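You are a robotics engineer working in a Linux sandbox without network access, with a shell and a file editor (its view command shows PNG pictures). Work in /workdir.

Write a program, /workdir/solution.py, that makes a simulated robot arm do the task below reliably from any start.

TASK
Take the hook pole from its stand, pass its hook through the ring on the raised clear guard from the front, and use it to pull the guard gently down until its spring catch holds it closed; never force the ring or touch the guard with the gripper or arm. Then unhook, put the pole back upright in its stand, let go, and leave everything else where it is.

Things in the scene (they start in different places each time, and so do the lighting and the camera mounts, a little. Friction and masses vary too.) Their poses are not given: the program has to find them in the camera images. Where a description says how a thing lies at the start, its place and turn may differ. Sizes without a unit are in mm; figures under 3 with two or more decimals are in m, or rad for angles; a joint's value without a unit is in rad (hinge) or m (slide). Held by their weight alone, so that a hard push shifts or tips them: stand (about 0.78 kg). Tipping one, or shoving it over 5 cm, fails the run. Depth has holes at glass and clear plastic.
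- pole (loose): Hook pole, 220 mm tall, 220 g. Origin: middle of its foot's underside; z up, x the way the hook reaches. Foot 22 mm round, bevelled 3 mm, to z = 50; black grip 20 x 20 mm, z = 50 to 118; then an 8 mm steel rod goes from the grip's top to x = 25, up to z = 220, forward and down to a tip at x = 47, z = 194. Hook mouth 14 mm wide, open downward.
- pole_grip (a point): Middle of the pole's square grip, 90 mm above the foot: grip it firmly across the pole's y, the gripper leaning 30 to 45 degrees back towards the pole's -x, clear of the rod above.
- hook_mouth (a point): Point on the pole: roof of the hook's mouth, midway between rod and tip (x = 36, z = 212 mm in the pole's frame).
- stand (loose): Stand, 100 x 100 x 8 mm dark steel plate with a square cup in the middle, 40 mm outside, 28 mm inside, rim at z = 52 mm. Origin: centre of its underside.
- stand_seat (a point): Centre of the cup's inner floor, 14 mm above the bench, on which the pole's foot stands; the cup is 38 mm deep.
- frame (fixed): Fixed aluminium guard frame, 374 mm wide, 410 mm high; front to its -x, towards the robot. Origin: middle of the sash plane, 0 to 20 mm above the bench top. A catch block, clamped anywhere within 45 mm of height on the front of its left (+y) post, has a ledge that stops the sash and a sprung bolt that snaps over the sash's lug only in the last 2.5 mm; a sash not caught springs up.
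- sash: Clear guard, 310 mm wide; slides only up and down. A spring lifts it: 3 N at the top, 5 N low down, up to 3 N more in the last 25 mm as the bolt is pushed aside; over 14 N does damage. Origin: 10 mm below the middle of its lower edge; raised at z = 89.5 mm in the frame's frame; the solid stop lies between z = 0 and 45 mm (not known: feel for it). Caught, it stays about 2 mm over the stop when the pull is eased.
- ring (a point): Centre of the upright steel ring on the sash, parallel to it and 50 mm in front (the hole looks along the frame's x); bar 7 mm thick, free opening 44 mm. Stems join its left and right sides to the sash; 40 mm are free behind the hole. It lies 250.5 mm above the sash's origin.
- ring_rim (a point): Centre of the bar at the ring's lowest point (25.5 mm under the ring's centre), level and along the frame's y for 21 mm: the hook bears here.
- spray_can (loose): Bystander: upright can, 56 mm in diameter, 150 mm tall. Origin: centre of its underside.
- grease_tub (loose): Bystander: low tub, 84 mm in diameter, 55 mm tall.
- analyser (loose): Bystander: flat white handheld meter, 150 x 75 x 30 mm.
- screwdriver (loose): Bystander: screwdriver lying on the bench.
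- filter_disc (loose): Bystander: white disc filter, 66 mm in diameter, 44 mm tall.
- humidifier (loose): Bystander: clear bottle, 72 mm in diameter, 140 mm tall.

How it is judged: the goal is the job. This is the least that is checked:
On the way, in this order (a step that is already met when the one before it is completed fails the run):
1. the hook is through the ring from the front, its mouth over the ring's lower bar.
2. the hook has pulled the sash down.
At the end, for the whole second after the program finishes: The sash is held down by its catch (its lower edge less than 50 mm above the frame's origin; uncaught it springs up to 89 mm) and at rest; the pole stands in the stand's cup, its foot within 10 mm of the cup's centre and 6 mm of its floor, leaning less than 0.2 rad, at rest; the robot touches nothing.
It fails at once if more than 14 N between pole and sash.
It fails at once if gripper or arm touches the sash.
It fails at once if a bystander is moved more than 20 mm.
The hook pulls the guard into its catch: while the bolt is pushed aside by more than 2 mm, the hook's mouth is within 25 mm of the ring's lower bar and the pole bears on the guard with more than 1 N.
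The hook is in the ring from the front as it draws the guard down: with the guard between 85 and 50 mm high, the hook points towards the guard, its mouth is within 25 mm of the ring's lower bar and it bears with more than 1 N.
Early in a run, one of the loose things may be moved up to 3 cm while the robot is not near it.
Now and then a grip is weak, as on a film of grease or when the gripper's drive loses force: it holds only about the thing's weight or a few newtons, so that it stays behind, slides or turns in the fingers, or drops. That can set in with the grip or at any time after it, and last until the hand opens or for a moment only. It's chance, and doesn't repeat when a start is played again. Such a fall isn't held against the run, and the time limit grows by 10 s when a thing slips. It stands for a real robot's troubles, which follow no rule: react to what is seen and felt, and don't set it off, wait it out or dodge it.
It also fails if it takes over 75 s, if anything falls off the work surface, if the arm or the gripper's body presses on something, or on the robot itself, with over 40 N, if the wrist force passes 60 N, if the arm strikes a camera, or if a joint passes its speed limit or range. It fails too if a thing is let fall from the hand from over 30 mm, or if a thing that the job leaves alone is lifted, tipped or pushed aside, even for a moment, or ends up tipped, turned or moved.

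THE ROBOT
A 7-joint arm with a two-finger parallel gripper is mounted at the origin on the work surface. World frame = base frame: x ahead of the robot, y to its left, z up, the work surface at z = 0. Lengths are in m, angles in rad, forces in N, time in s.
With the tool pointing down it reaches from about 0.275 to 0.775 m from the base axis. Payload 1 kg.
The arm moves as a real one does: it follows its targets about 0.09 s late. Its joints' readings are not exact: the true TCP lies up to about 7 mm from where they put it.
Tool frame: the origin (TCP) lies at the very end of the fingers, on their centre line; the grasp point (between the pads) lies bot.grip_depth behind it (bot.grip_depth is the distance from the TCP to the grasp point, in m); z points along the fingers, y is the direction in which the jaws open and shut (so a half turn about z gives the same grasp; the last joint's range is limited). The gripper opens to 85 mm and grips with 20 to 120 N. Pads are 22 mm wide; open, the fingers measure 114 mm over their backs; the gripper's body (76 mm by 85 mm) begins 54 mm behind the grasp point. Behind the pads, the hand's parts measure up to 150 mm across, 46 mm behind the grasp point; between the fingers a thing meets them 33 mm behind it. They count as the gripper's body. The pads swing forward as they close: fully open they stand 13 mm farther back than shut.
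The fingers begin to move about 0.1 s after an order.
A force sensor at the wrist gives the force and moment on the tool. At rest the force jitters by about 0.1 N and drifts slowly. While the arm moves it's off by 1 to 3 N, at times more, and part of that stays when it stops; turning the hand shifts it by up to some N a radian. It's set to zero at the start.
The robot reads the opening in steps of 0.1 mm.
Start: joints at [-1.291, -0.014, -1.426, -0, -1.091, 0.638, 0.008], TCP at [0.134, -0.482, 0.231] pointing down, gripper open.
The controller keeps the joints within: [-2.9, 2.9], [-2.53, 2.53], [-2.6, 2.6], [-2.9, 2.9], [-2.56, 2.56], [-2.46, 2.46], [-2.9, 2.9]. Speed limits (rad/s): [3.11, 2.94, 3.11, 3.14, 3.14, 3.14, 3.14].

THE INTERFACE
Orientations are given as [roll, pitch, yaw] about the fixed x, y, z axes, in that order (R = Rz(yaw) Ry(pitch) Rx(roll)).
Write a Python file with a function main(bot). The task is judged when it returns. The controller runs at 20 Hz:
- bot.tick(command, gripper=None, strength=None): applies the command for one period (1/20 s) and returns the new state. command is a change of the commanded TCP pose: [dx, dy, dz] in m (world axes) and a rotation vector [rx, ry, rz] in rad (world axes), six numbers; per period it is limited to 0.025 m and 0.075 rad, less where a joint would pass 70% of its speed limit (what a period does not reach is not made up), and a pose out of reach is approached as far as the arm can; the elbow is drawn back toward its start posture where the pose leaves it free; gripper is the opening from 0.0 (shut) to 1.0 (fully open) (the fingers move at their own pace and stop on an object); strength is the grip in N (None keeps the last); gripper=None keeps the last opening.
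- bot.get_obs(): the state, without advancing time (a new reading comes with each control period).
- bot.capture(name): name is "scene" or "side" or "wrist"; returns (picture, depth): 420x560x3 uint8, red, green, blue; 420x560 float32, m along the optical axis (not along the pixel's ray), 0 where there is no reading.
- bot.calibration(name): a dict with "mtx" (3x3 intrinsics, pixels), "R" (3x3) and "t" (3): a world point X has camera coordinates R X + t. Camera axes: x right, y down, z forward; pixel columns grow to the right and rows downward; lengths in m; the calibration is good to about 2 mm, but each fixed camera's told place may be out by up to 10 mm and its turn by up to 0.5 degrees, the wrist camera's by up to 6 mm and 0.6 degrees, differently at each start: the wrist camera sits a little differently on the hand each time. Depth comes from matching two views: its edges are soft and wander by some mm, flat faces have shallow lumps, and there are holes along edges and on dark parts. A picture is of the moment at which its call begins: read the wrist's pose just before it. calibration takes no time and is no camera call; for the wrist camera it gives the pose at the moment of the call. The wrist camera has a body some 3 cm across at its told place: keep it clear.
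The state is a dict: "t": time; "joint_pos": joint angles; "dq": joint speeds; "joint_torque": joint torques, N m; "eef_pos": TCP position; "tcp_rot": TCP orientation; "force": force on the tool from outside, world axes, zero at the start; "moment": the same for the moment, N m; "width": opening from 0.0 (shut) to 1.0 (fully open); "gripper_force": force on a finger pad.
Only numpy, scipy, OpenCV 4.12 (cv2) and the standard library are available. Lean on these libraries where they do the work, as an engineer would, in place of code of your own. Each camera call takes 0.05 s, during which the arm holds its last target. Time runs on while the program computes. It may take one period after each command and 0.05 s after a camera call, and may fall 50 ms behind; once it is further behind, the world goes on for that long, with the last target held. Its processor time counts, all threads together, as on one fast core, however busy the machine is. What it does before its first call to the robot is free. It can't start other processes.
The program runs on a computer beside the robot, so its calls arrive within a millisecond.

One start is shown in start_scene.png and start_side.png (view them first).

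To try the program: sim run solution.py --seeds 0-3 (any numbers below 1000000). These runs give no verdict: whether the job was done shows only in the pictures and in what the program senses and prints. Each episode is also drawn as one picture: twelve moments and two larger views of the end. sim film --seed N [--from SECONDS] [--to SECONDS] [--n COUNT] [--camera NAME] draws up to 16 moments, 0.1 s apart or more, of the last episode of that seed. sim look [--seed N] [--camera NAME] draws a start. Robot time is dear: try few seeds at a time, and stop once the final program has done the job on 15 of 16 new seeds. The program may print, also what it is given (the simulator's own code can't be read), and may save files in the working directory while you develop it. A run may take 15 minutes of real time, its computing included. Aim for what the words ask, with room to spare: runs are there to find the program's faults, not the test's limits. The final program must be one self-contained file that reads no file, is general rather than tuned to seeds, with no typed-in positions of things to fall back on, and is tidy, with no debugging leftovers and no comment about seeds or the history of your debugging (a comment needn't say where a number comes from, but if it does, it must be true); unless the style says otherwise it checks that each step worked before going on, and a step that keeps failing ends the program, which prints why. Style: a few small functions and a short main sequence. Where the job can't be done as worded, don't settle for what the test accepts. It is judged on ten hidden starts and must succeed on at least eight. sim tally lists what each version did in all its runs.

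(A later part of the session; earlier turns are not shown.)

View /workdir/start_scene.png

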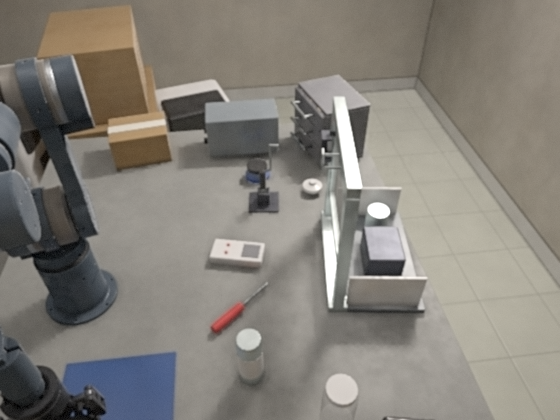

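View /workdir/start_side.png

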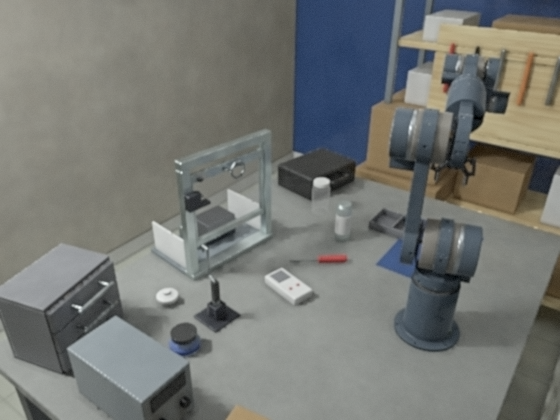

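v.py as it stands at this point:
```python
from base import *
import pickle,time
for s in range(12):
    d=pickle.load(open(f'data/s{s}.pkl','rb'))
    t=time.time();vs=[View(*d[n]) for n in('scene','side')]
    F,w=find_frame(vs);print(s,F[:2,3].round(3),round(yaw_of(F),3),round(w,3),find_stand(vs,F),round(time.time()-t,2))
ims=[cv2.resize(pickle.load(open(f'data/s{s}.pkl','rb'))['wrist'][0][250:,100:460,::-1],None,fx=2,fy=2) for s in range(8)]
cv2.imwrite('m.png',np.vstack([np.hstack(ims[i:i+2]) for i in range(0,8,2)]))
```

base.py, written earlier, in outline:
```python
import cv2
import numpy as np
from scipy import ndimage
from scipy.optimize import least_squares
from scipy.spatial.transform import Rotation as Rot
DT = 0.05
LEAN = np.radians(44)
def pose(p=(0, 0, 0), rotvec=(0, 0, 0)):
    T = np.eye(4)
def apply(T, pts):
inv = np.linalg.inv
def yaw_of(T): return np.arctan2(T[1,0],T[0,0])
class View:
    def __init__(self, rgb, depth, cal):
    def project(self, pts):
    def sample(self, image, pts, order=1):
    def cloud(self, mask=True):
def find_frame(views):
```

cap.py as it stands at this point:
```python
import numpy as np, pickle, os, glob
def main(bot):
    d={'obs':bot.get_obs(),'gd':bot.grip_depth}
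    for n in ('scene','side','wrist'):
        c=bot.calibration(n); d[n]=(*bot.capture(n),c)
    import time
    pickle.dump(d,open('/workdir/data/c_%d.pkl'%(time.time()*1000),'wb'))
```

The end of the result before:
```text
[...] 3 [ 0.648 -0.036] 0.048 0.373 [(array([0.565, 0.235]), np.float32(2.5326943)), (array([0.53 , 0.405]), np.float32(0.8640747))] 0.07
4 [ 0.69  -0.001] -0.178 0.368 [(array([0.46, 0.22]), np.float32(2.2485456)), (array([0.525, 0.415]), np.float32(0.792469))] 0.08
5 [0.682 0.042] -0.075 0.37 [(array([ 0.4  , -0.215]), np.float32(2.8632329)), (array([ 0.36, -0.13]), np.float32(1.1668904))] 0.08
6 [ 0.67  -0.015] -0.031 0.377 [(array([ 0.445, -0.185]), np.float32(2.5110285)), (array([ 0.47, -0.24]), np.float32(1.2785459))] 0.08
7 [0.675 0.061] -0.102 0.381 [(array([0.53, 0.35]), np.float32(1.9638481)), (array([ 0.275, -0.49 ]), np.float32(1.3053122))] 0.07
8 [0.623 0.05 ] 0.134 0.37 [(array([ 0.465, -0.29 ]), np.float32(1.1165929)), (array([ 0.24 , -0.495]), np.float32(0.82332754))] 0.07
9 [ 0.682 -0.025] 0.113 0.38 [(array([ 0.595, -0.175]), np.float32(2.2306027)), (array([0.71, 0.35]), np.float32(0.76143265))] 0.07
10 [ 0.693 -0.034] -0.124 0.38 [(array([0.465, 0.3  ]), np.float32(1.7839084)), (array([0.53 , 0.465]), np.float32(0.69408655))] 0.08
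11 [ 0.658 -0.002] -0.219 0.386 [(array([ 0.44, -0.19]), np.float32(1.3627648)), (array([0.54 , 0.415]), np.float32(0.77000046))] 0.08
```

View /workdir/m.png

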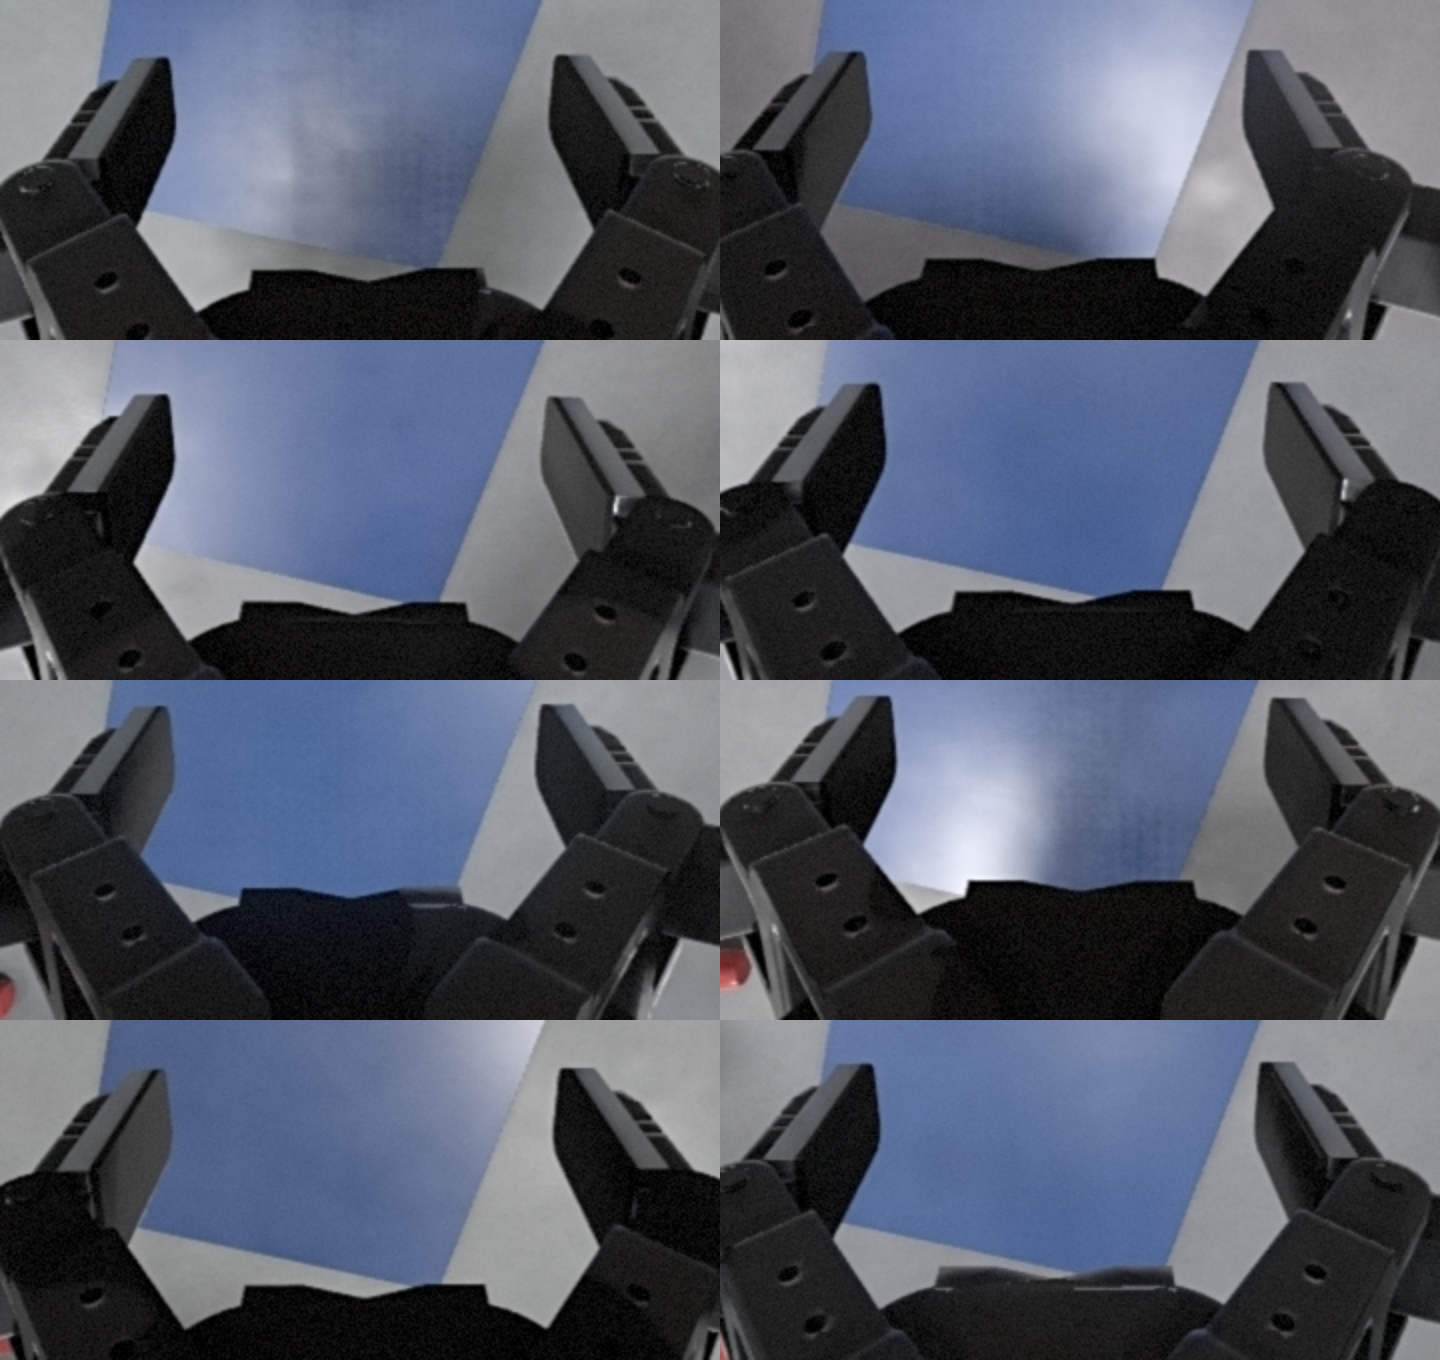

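```bash
cd /workdir; cat > t1.py <<'E'
import pickle,time
GRASP = pose([0,0,0.09]) @ pose(rotvec=[0,-LEAN,0]) @ pose(rotvec=[np.pi,0,0]) @ pose([0,0,0.0187])
class Arm:
    def __init__(s,bot):
        s.bot=bot; s.obs=bot.get_obs(); s.cmd=s.tcp(); s.log=[]; s.views=[]
    def tcp(s):
        T=pose(s.obs['eef_pos']); T[:3,:3]=Rot.from_euler('xyz',s.obs['tcp_rot']).as_matrix(); return T
    def step(s,T,**k):
        s.obs=s.bot.tick(np.r_[T[:3,3]-s.cmd[:3,3],Rot.from_matrix(T[:3,:3]@s.cmd[:3,:3].T).as_rotvec()],**k); s.cmd=T; s.log.append((s.obs,T))
    def move(s,T,v=0.25):
        A=s.cmd; d=T[:3,3]-A[:3,3]; r=Rot.from_matrix(T[:3,:3]@A[:3,:3].T).as_rotvec()
        n=int(max(np.linalg.norm(d)/v,np.linalg.norm(r)/0.7,0.3)/DT)+1
        for f in (1-np.cos(np.linspace(0,np.pi,n+1)[1:]))/2:
            X=pose(A[:3,3]+f*d,f*r); X[:3,:3]=X[:3,:3]@A[:3,:3]; s.step(X)
    def wait(s,n,**k):
        for _ in range(n): s.step(s.cmd,**k)
    def look(s,n,tag=''):
        c=s.bot.calibration(n); r=(*s.bot.capture(n),c); s.views.append((tag,n,r,s.tcp())); return View(*r)
    def rep(s,tag):
        s.wait(6)
        E=inv(s.cmd)@s.tcp(); print(tag,round(s.obs['t'],2),(E[:3,3]*1e3).round(1),Rot.from_matrix(E[:3,:3]).as_rotvec().round(3),s.obs['joint_pos'].round(2),s.obs['force'].round(1))
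def main(bot):
    a=Arm(bot); vs=[a.look('scene'),a.look('side')]; a.look('wrist','start')
    F,_=find_frame(vs); xy=find_stand(vs,F)[0][0]
    a.move(pose([0.05,0.03,0.12])@a.cmd)
    H=F@pose([-0.05-0.036,0,0.34-0.212])
    a.move(H@pose([-0.085,0,0.12])@GRASP); a.rep('ring'); a.look('wrist','ring1')
    a.move(H@pose([-0.05,0,0.10])@GRASP); a.rep('ring'); a.look('wrist','ring2')
    a.move(H@pose([-0.085,0,0.12])@GRASP)
    S=pose([*xy,0.014])
    a.move(S@pose([-0.11,0,0.2])@GRASP); a.rep('pole'); a.look('wrist','pole1')
    a.move(S@pose([-0.10,0,0.11])@GRASP); a.rep('pole'); a.look('wrist','pole2')
    pickle.dump((a.views,a.log,F,S),open('/workdir/data/c_%d.pkl'%(time.time()*1000),'wb'))
E
cat base.py t1.py > run1.py; for s in 0 6 9 2; do sim run run1.py --seeds $s; mv data/c_* data/w$s.pkl; done
cat > v.py <<'E'
import pickle,cv2,numpy as np,sys
rows=[]
for s in (0,6):
  V=pickle.load(open(f'data/w{s}.pkl','rb'))[0];r=[]
  for tag,n,(im,z,c),T in V[3:]:
    c=cv2.applyColorMap(np.uint8(np.clip(z/.5,0,1)*255),cv2.COLORMAP_TURBO);c[z==0]=0
    r.append(np.vstack([im[...,::-1],c]))
  rows.append(np.hstack(r))
cv2.imwrite('m.png',np.vstack(rows))
E
python3 v.py
```

View /workdir/m.png

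```text
seed 0: ran (8.22 s, 0.07 s of it while the program computed)
  peaks (forces smoothed over 0.04 s; joint_speed as a share of its limit): {'wrist_N': 2.23, 'joint_speed': 0.55}
  printed:
    ring 2.97 [-1.3 -0.1  0.3] [ 0.001 -0.003 -0.001] [ 0.12 -1.09 -2.12 -0.21 -1.3   0.07  0.27] [-4.2 -2.5 -3.5]
    ring 3.62 [ 1.   1.8 -0.5] [-0.003  0.002  0.001] [ 0.05 -0.98 -2.12 -0.17 -1.22  0.03  0.23] [-4.7 -2.6 -4.1]
    pole 6.12 [ 0.7  1.  -0.8] [-0.     0.001  0.001] [ 1.43 -0.29 -1.82 -0.76 -1.03  0.47  1.44] [-4.9 -3.3 -4.1]
    pole 6.87 [-0.7 -0.  -0.1] [-0.     0.001 -0.003] [ 1.41 -0.22 -1.95 -0.78 -0.99  0.35  1.57] [-5.  -3.1 -3.6]
seed 0 drawn, picture: /workdir/pics/film_14_0.png
1 run
seed 6: ran (7.7 s, 0.05 s of it while the program computed)
  peaks (forces smoothed over 0.04 s; joint_speed as a share of its limit): {'wrist_N': 2.34, 'joint_speed': 0.71}
  printed:
    ring 3.3 [ 0.2  0.5 -0.6] [-0.     0.001  0.001] [ 0.01 -0.78 -1.99 -0.03 -1.11  0.06  0.05] [-2.4 -1.2 -1.5]
    ring 3.95 [-2.2  0.8  2. ] [-0.002 -0.005 -0.003] [ 0.01 -0.66 -1.98 -0.03 -1.03  0.03  0.04] [-2.1 -0.7 -2.1]
    pole 5.6 [ 4.4 -6.7  3.1] [ 0.001 -0.002  0.001] [-1.31 -1.05 -2.22  0.74 -1.38  0.31 -1.11] [-2.7 -1.2 -1.4]
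    pole 6.35 [ 7.8 -5.5  2.3] [-0.003  0.003 -0.002] [-1.25 -1.05 -2.41  0.72 -1.37  0.14 -1.2 ] [-2.6 -1.  -1.3]
seed 6 drawn, picture: /workdir/pics/film_15_6.png
1 run
seed 9: ran (7.37 s, 0.07 s of it while the program computed)
  peaks (forces smoothed over 0.04 s; joint_speed as a share of its limit): {'wrist_N': 2.4, 'joint_speed': 0.35}
  printed:
    ring 3.37 [ 0.3  0.7 -0.6] [-0.001  0.001  0.   ] [-0.32 -0.7  -1.95  0.32 -1.09  0.1  -0.44] [-2.4  3.   0.5]
    ring 4.02 [-2.  -1.   2.2] [ 0.004 -0.004  0.001] [-0.26 -0.59 -1.93  0.3  -1.02  0.07 -0.42] [-2.   3.6  0.3]
    pole 5.27 [ 2.2  1.  -2.3] [-0.004  0.004 -0.002] [-0.72 -0.67 -2.03  0.52 -1.06  0.13 -0.77] [-2.   2.6  0.5]
    pole 6.02 [-1.4 -0.6  0.7] [ 0.002 -0.002  0.001] [-0.71 -0.61 -2.19  0.57 -0.99  0.02 -0.88] [-1.3  3.2  0.8]
seed 9 drawn, picture: /workdir/pics/film_16_9.png
1 run
seed 2: ran (7.85 s)
  peaks (forces smoothed over 0.04 s; joint_speed as a share of its limit): {'wrist_N': 2.27, 'joint_speed': 0.44}
  printed:
    ring 3.25 [-0.1  0.7 -0.5] [-0.     0.     0.001] [ 0.3  -0.76 -2.   -0.35 -1.11  0.11  0.49] [-0.8  1.2  0.7]
    ring 3.9 [-1.9  0.8  1.9] [-0.003 -0.004 -0.002] [ 0.24 -0.65 -1.98 -0.33 -1.04  0.07  0.46] [-0.9  1.8  0.9]
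    pole 5.75 [ 0.8  0.8 -0.8] [0.    0.001 0.002] [ 1.22 -0.62 -2.05 -0.72 -1.11  0.32  1.22] [-0.8  1.2  0.7]
    pole 6.5 [ 0.2 -0.2 -0.5] [ 0.001  0.001 -0.001] [ 1.19 -0.57 -2.2  -0.75 -1.06  0.2   1.34] [-1.3  1.2  0.4]
seed 2 drawn, picture: /workdir/pics/film_17_2.png
1 run
```

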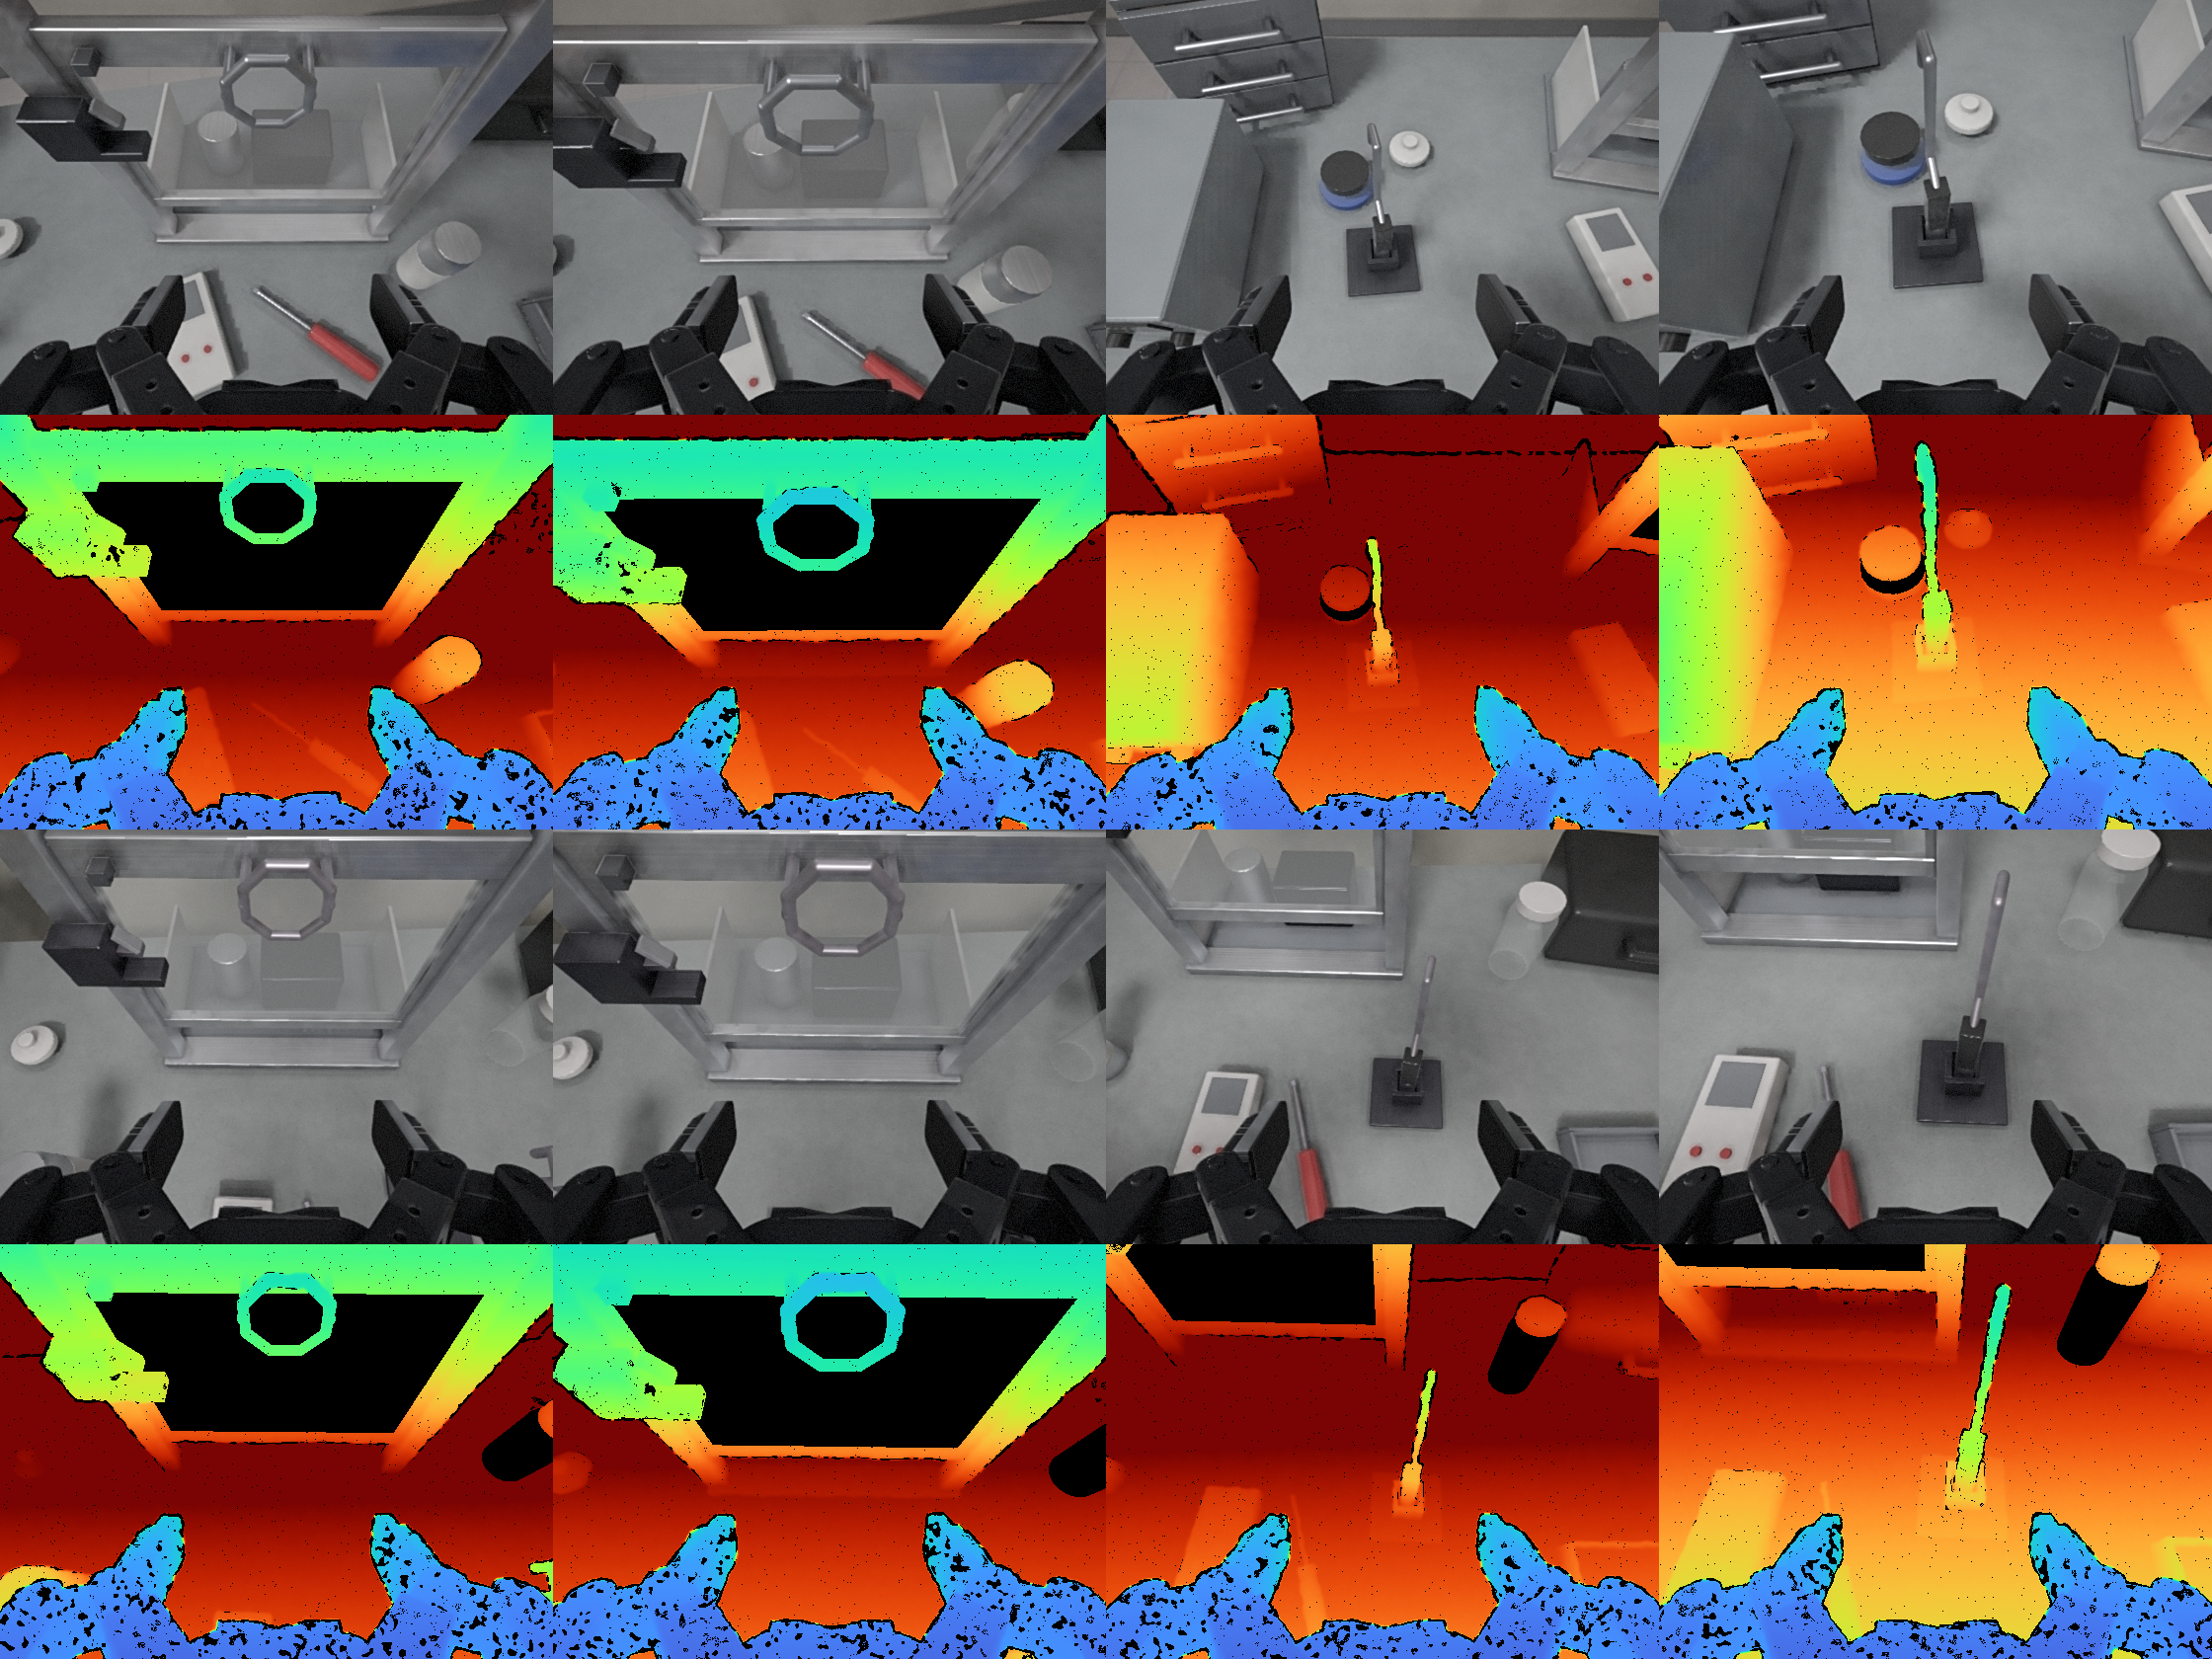

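View /workdir/pics/film_15_6.png

```bash
cd /workdir; cat > v.py <<'E'
from base import *
import pickle
def plot(P,ax,c,im,o,sc=2500):
    u=((P[:,ax[0]]-o[0])*sc).astype(int);v=(im.shape[0]-(P[:,ax[1]]-o[1])*sc).astype(int)
    k=(u>=0)&(u<im.shape[1])&(v>=0)&(v<im.shape[0]);im[v[k],u[k]]=c
rows=[]
for s in (0,6):
  V,log,F,S=pickle.load(open(f'data/w{s}.pkl','rb'))
  ims=[np.full((650,400,3),255,np.uint8) for _ in range(4)]
  for (tag,n,r,T),c in zip(V[3:],[(255,0,0),(0,0,255)]*2):
    P=View(*r).cloud()
    if 'ring' in tag:
        P=apply(inv(F),P);P=P[(abs(P[:,1])<.06)&(P[:,2]>.2)&(P[:,0]>-.08)];plot(P,(0,2),c,ims[0],(-.1,.2));plot(P[P[:,0]<-.03],(1,2),c,ims[1],(-.08,.2))
    else:
        P=apply(inv(S),P);P=P[(abs(P[:,1])<.06)&(abs(P[:,0])<.06)];plot(P,(0,2),c,ims[2],(-.08,-.02));plot(P,(1,2),c,ims[3],(-.08,-.02))
  rows.append(np.hstack(ims))
cv2.imwrite('m.png',np.vstack(rows))
for o,T in log[45:85]: print(round(o['t'],2),(T[:3,3]*1e3).round(1),((o['eef_pos']-T[:3,3])*1e3).round(1),o['force'].round(1))
E
python3 v.py
```

View /workdir/m.png

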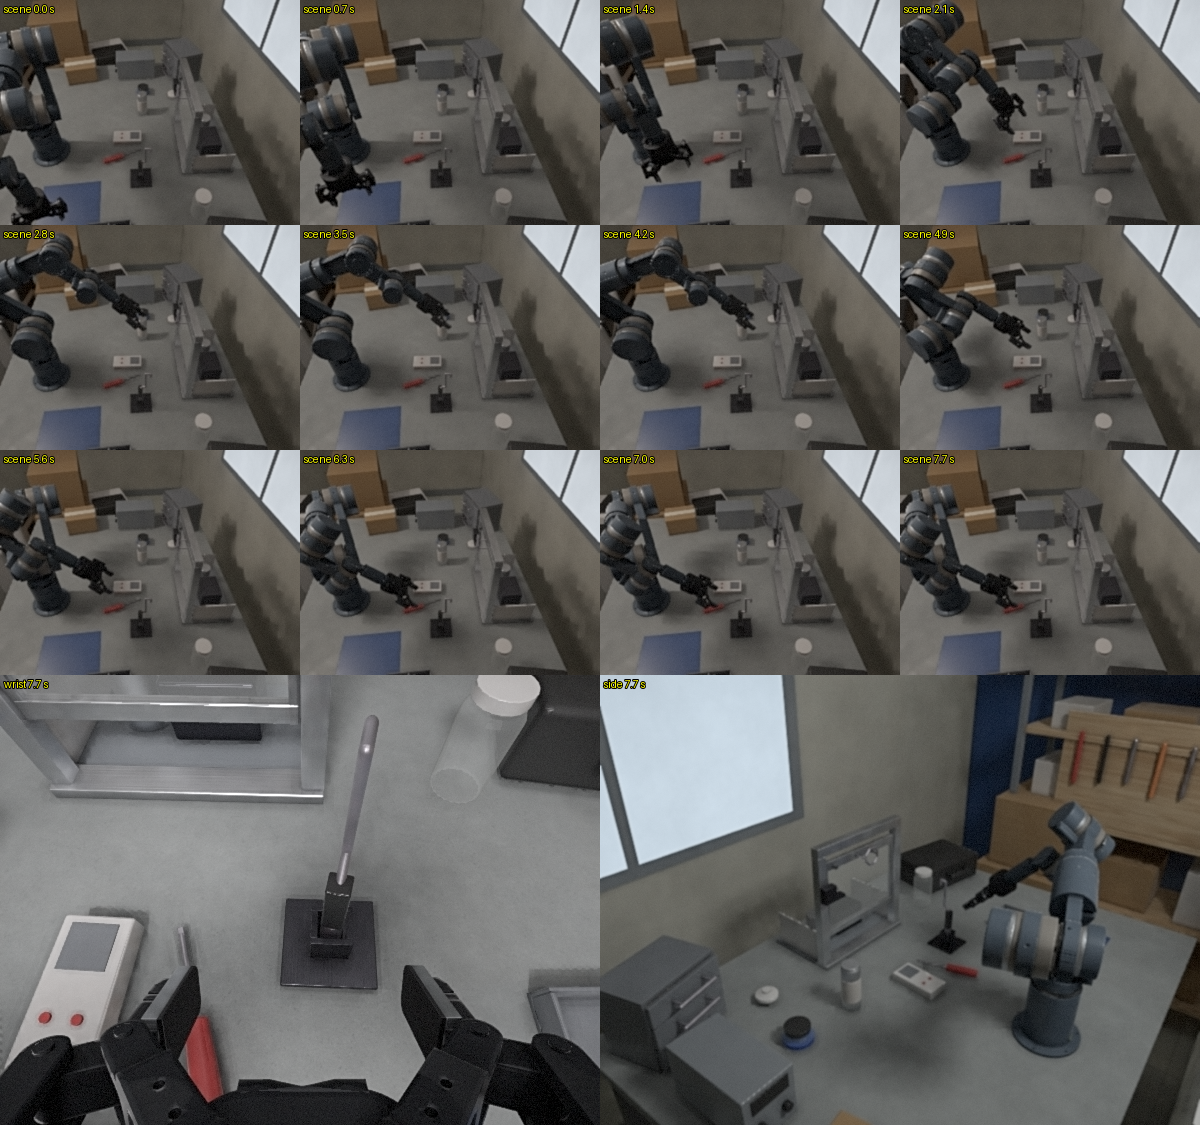

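```text
2.5 [474.  -61.4 336.4] [-15.4 -15.6  -1.4] [-1.3 -2.4  0.1]
2.55 [481.  -52.  336.1] [-14.5 -14.2  -1.6] [-2.2 -1.3 -0. ]
2.6 [487.4 -43.3 335.8] [-13.6 -12.7  -1.2] [-2.1 -1.1 -0.2]
2.65 [493.1 -35.6 335.5] [-12.7 -11.3  -0.2] [-2.8 -1.5  0.5]
2.7 [498.2 -28.9 335.2] [-11.7  -9.7   0.7] [-2.5  0.4 -1.5]
2.75 [502.5 -23.1 335. ] [-10.5  -8.2   1.3] [-2.7 -1.4 -2.3]
2.8 [506.  -18.4 334.9] [-9.3 -6.5  1.3] [-2.8 -1.7 -1.2]
2.85 [508.8 -14.6 334.7] [-8.1 -4.9  1.1] [-3.  -0.7 -1.6]
2.9 [510.8 -11.9 334.6] [-6.5 -3.5  1.1] [-3.3 -0.9 -2.4]
2.95 [511.9 -10.3 334.6] [-4.7 -2.3  1. ] [-3.2 -1.  -2.5]
3.0 [512.3  -9.8 334.5] [-2.9 -1.   0.8] [-2.6 -0.9 -1.9]
3.05 [512.3  -9.8 334.5] [-1.7 -0.1  0.6] [-2.4 -0.4 -1.4]
3.1 [512.3  -9.8 334.5] [-1.1  0.   0.4] [-2.4 -0.6 -1.6]
3.15 [512.3  -9.8 334.5] [-0.8 -0.2  0.4] [-2.7 -0.8 -1.3]
3.2 [512.3  -9.8 334.5] [-0.6 -0.3  0.4] [-2.4 -0.9 -1.3]
3.25 [512.3  -9.8 334.5] [-0.4 -0.4  0.5] [-2.5 -0.9 -1.4]
3.3 [512.3  -9.8 334.5] [-0.3 -0.5  0.6] [-2.4 -1.2 -1.5]
3.4 [514.7  -9.9 333.2] [-2.4 -0.5  1.9] [-3.  -1.  -1.2]
3.45 [521.1 -10.1 329.5] [-7.5 -0.2  5.3] [-3.7 -0.9 -0.3]
3.5 [529.8 -10.3 324.5] [-12.3   0.2   8.8] [-3.2 -1.  -0.6]
3.55 [538.6 -10.6 319.5] [-14.5   0.6   9.5] [-3.3 -2.7 -2. ]
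3.6 [545.  -10.8 315.9] [-13.3   0.9   6.7] [-2.5 -1.3 -1. ]
3.65 [547.3 -10.9 314.5] [-8.6  0.8  1.1] [-2.7 -1.4 -2.2]
3.7 [547.3 -10.9 314.5] [-4.   0.5 -4.7] [-2.3 -1.  -2.8]
3.75 [547.3 -10.9 314.5] [-2.1  0.2 -7.6] [-2.2 -1.6 -2.8]
3.8 [547.3 -10.9 314.5] [-1.5 -0.1 -7.1] [-3.1 -0.8 -1.6]
3.85 [547.3 -10.9 314.5] [-0.8 -0.4 -5.6] [-2.9 -0.8 -2. ]
3.9 [547.3 -10.9 314.5] [-0.4 -0.6 -4.3] [-2.6 -0.7 -1.7]
3.95 [547.3 -10.9 314.5] [-0.2 -0.8 -3. ] [-2.1 -0.7 -2.1]
4.05 [545.  -10.8 315.9] [ 2.3 -0.7 -2.4] [-2.6 -1.  -1.8]
4.1 [538.6 -10.6 319.5] [ 8.5 -0.8 -4.2] [-1.7 -1.4 -2.3]
4.15 [529.8 -10.3 324.5] [14.7 -1.1 -5.6] [-0.5 -0.8 -3.5]
4.2 [521.1 -10.1 329.5] [17.6 -1.6 -5.2] [-0.8 -0.5 -2. ]
4.25 [514.7  -9.9 333.2] [16.1 -2.  -2.4] [-1.7 -0.6 -1.6]
4.3 [512.3  -9.8 334.5] [11.1 -2.   2.7] [-3.9  0.2 -0.3]
4.35 [511.3 -10.9 334.3] [ 7.1 -0.8  8.3] [-3.1  0.5 -0.2]
4.4 [508.3 -14.1 333.5] [ 7.3  2.2 11.4] [-2.3  0.1 -0.6]
4.45 [503.4 -19.3 332.2] [ 9.4  6.7 11.1] [-1.6  0.9 -0.9]
4.5 [496.7 -26.5 330.3] [11.9 11.6  8.8] [-1.8 -1.  -1.4]
4.55 [488.3 -35.5 328.1] [14.2 15.6  6.6] [-3.2  0.  -1.8]
```

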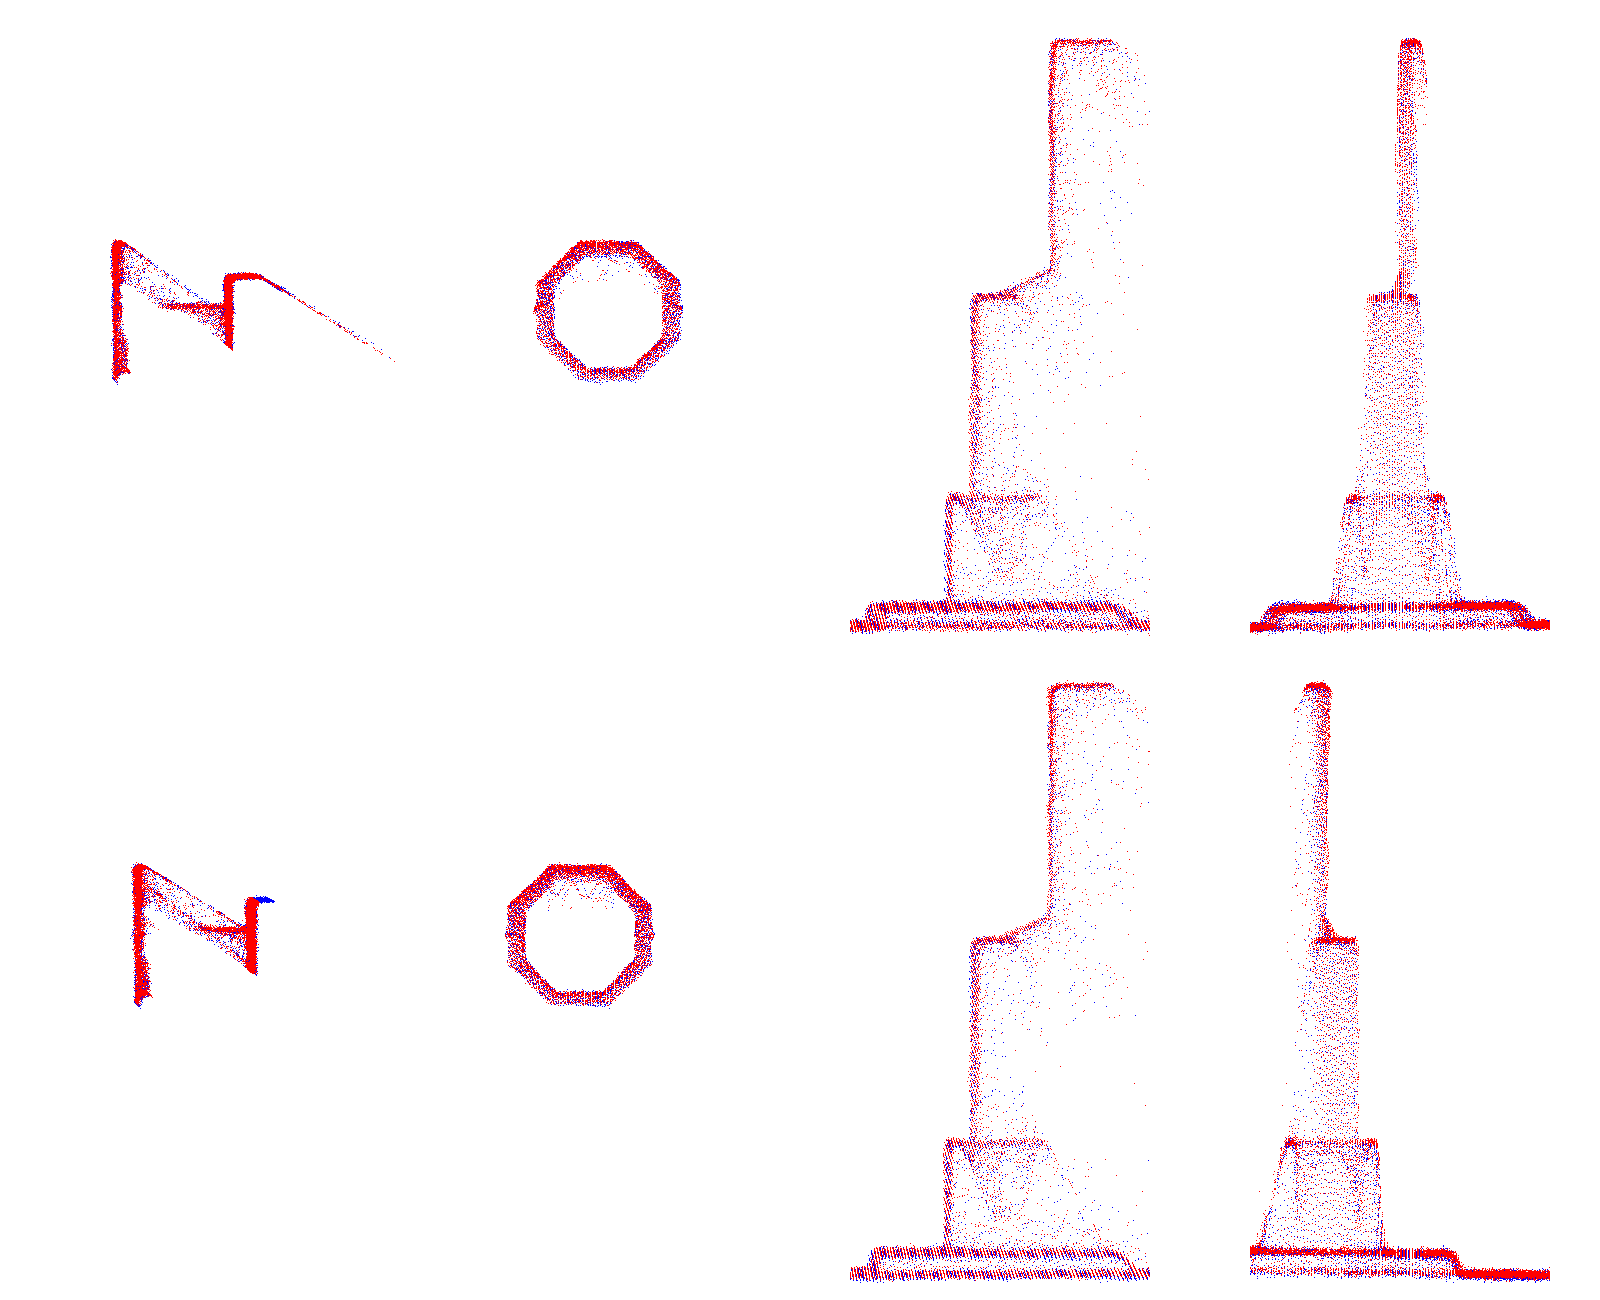

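```bash
cd /workdir; cat > fit.py <<'E'
ROD = np.array([[0, 0, 115], [25, 0, 126], [25, 0, 216], [47, 0, 216], [47, 0, 194]]) / 1e3
_A = np.pi / 8 + np.arange(9) * np.pi / 4
RING = np.c_[0 * _A, np.cos(_A), np.sin(_A)] * 0.0255 / np.cos(np.pi / 8)
def wire_distance(p, corners, radius):
    a, d = corners[:-1], np.diff(corners, axis=0)
    q = p[:, None] - a
    along = np.clip((q * d).sum(-1) / (d * d).sum(-1), 0, 1)
    return np.linalg.norm(q - along[..., None] * d, axis=-1).min(1) - radius
def box_distance(p, half, z0, z1):
    q = abs(p - (0, 0, (z0 + z1) / 2)) - (half, half, (z1 - z0) / 2)
    return np.linalg.norm(np.maximum(q, 0), axis=1) + np.minimum(q.max(1), 0)
def pole_distance(p):
    foot = np.maximum(np.hypot(p[:, 0], p[:, 1]) - 0.011, abs(p[:, 2] - 0.025) - 0.025)
    return np.minimum.reduce([foot, box_distance(p, 0.010, 0.05, 0.118), wire_distance(p, ROD, 0.004)])
def stand_distance(p):
    cup = np.maximum(box_distance(p, 0.020, 0, 0.052), -box_distance(p, 0.014, 0.014, 1))
    return np.minimum(cup, box_distance(p, 0.05, 0, 0.008))
def ring_distance(p):
    return wire_distance(p, RING, 0.0035)
def fit(distance, pts, guess, free, scales=(0.005,0.001), n=500):
    pts = pts[:: len(pts) // n + 1]
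    local = apply(inv(guess), pts)
    def moved(x):
        q = np.zeros(6); q[list(free)] = x
        return pose(q[:3], q[3:] * 10)
    def residual(x):
        T = moved(x)
        return distance((local - T[:3, 3]) @ T[:3, :3]) * 1e3
    x = np.zeros(len(free))
    for s in scales:
        sol = least_squares(residual, x, loss="cauchy", f_scale=s*1e3, x_scale=0.01, ftol=1e-3, max_nfev=20)
        x = sol.x
    return guess @ moved(x), np.mean(abs(sol.fun) < 2)
E
cat > v.py <<'E'
exec(open('base.py').read()+open('fit.py').read())
import pickle,time
np.set_printoptions(precision=1,suppress=True)
def sh(T): return T[:3,3]*1e3, np.degrees(Rot.from_matrix(T[:3,:3]).as_euler('xyz'))
for s in (0,6,9,2):
  V,log,F,S=pickle.load(open(f'data/w{s}.pkl','rb'));print(s,sh(F),sh(S))
  for (tag,n,r,T) in V[2:]:
    P=View(*r).cloud();t=time.time()
    L=apply(inv(T),P);k=(abs(L[:,0])<.008)&(abs(L[:,2]+.028)<.01)&(abs(abs(L[:,1])-.0425)<.012)
    print('  pads',np.array([np.median(L[k&(L[:,1]*g>0),1]) for g in(1,-1)])*1e3,k.sum(),end=' ')
    if 'ring' in tag:
        G=F@pose([-.05,0,.34]);L=apply(inv(G),P);k=(abs(L[:,0])<.022)&(abs(L[:,1])<.06)&(abs(L[:,2])<.06)
        G=G@pose(np.median(L[k],0))
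        R,q=fit(ring_distance,P[k],G,(0,1,2,5));print(tag,sh(R),q,k.sum(),time.time()-t)
    elif 'pole' in tag:
        L=apply(inv(S),P);k=(np.hypot(L[:,0],L[:,1])<.08)&(L[:,2]>.05)&(L[:,2]<.24)
        g=np.median(L[k&(L[:,2]<.11)],0);G=S@pose([g[0]+.008,g[1],0])
        R,q=fit(pole_distance,P[k],G,range(6));print(tag,sh(R),q,k.sum(),time.time()-t)
        R,q=fit(pole_distance,P[k],G,(0,1,2,5));print('           ',sh(R),q)
        G=R@pose([0,0,-.014]);L=apply(inv(G),P);k=(np.hypot(L[:,0],L[:,1])<.075)&(L[:,2]>.005)&(L[:,2]<.056)
        k1=k&(L[:,2]>.014)&(np.hypot(L[:,0],L[:,1])<.035)
        R,q=fit(stand_distance,P[k],G,(0,1,2,5));print('     stand ',sh(R),q)
        R,q=fit(stand_distance,P[k1],G,(0,1,2,5));print('     cup   ',sh(R),q)
    else: print()
E
python3 v.py
```

```text
0 (array([575.3, -75.9,  10. ]), array([  0. ,   0. , -10.7])) (array([450., 405.,  14.]), array([0., 0., 0.]))
  pads [ 45.1 -40.9] 1452 
  pads [ 45.1 -40.8] 1402 ring1 (array([526.2, -62.8, 344.1]), array([  0. ,   0. , -10.7])) 0.9366515837104072 3088 0.02088785171508789
  pads [ 45.1 -40.9] 1262 ring2 (array([526. , -63.3, 344.1]), array([  0. ,   0. , -10.3])) 0.9256900212314225 4239 0.017923831939697266
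  pads [ 45.  -40.9] 1542 pole1 (array([450.4, 403.5,  17.1]), array([ 0.4, -0.2, 13.1])) 0.9125799573560768 1407 0.02884840965270996
            (array([450.1, 402.8,  17.2]), array([ 0. ,  0. , 11.6])) 0.9104477611940298
     stand  (array([449.4, 403.9,   3.3]), array([0. , 0. , 4.5])) 0.8785249457700651
     cup    (array([449.3, 403.7,   2.7]), array([0. , 0. , 4.8])) 0.7898550724637681
  pads [ 45. -41.] 1455 pole2 (array([450.1, 403.2,  17.1]), array([ 0.4, -0.1, 12.9])) 0.9011235955056179 3110 0.025784730911254883
            (array([450. , 402.5,  17.1]), array([ 0. ,  0. , 11.6])) 0.9011235955056179
     stand  (array([449.9, 402.6,   3.2]), array([0. , 0. , 4.1])) 0.9173553719008265
     cup    (array([449.8, 403.5,   3.2]), array([0. , 0. , 3.6])) 0.8236607142857143
6 (array([670.3, -14.7,  10. ]), array([ 0. ,  0. , -1.8])) (array([ 445., -185.,   14.]), array([0., 0., 0.]))
  pads [ 45.  -40.8] 1114 
  pads [ 45.  -40.8] 997 ring1 (array([628.2, -21.5, 354.7]), array([ 0. ,  0. , -2.5])) 0.9501084598698482 3225 0.020059585571289062
  pads [ 45.  -40.8] 916 ring2 (array([628.2, -21.5, 354.8]), array([ 0. ,  0. , -2.4])) 0.9538152610441767 4980 0.01854848861694336
  pads [ 44.9 -40.8] 1056 pole1 (array([ 444. , -212.3,   19.3]), array([ -0. ,   0.2, -11. ])) 0.8766816143497758 1338 0.02710247039794922
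            (array([ 444.6, -212.4,   19.2]), array([  0. ,   0. , -10.9])) 0.8766816143497758
     stand  (array([ 444.4, -213. ,    4.7]), array([ 0. ,  0. , -4.2])) 0.8959660297239915
     cup    (array([ 444.4, -213.4,    4.5]), array([ 0. ,  0. , -2.8])) 0.8099762470308789
  pads [ 45. -41.] 849 pole2 (array([ 445. , -212.7,   19.8]), array([ -0.8,  -0.2, -15.1])) 0.9094827586206896 2784 0.02901625633239746
            (array([ 445.1, -210.9,   19.8]), array([  0.,   0., -13.])) 0.9094827586206896
     stand  (array([ 444.3, -214.1,    5.2]), array([ 0. ,  0. , -3.7])) 0.934156378600823
     cup    (array([ 444.4, -213. ,    5.3]), array([ 0. ,  0. , -4.2])) 0.8285077951002228
9 (array([682.1, -24.7,  10. ]), array([0. , 0. , 6.5])) (array([ 595., -175.,   14.]), array([0., 0., 0.]))
  pads [ 45.2 -40.1] 1278 
  pads [ 45.3 -40.2] 1284 ring1 (array([644.6, -39.3, 358.8]), array([0. , 0. , 6.1])) 0.9682203389830508 3299 0.023133277893066406
  pads [ 45.3 -40.2] 1314 ring2 (array([644.6, -39.3, 358.7]), array([0. , 0. , 6.6])) 0.9656652360515021 5126 0.018876075744628906
  pads [ 45.3 -40.2] 1340 pole1 (array([ 597.1, -200. ,   21.6]), array([-0.4, -0.5,  4.8])) 0.8719512195121951 1475 0.0228726863861084
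            (array([ 596.1, -199.4,   21.7]), array([0. , 0. , 6.2])) 0.8475609756097561
     stand  (array([ 597.5, -198.8,    8.3]), array([0. , 0. , 7.4])) 0.8941684665226782
     cup    (array([ 597.4, -199.8,    7.7]), array([0. , 0. , 6.4])) 0.8058252427184466
  pads [ 45.3 -40.1] 1323 pole2 (array([ 596.6, -200. ,   21.6]), array([-1. , -0.7,  2.2])) 0.8770833333333333 3358 0.023256301879882812
            (array([ 595.2, -198.4,   21.8]), array([0. , 0. , 5.5])) 0.8729166666666667
     stand  (array([ 596.2, -199.7,    7.9]), array([0. , 0. , 6.3])) 0.9087221095334685
     cup    (array([ 596. , -199.6,    7.7]), array([0. , 0. , 6.7])) 0.8205689277899344
2 (array([666.2, -23.1,  10. ]), array([  0. ,   0. , -10.7])) (array([500., 280.,  14.]), array([0., 0., 0.]))
  pads [ 43.9 -42.3] 2109 
  pads [ 44.  -42.2] 2185 ring1 (array([615.8, -21.1, 357.6]), array([ 0. ,  0. , -9.5])) 0.9317269076305221 3484 0.02279353141784668
  pads [ 44.  -42.2] 2219 ring2 (array([615.8, -21.1, 357.4]), array([ 0. ,  0. , -9.5])) 0.9342915811088296 5356 0.01914048194885254
  pads [ 43.9 -42.5] 2105 pole1 (array([506.3, 251.6,  15.4]), array([ 0.1, -0.4,  3.1])) 0.8872340425531915 1410 0.02639007568359375
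            (array([505.6, 251.4,  15.4]), array([0. , 0. , 2.9])) 0.8872340425531915
     stand  (array([505.7, 251.3,   1.8]), array([ 0.,  0., -8.])) 0.9164835164835164
     cup    (array([505.5, 252.4,   1.3]), array([  0. ,   0. , -10.7])) 0.7920792079207921
  pads [ 44.  -42.3] 2216 pole2 (array([505. , 251.4,  15.2]), array([-0.3, -0.1,  2.6])) 0.9221311475409836 2926 0.020193099975585938
            (array([504.6, 251.9,  15.2]), array([0. , 0. , 3.6])) 0.9221311475409836
     stand  (array([505.3, 252.8,   1.5]), array([ 0. ,  0. , -6.9])) 0.9361702127659575
     cup    (array([505.1, 252.8,   1.3]), array([ 0. ,  0. , -7.6])) 0.8117647058823529
```

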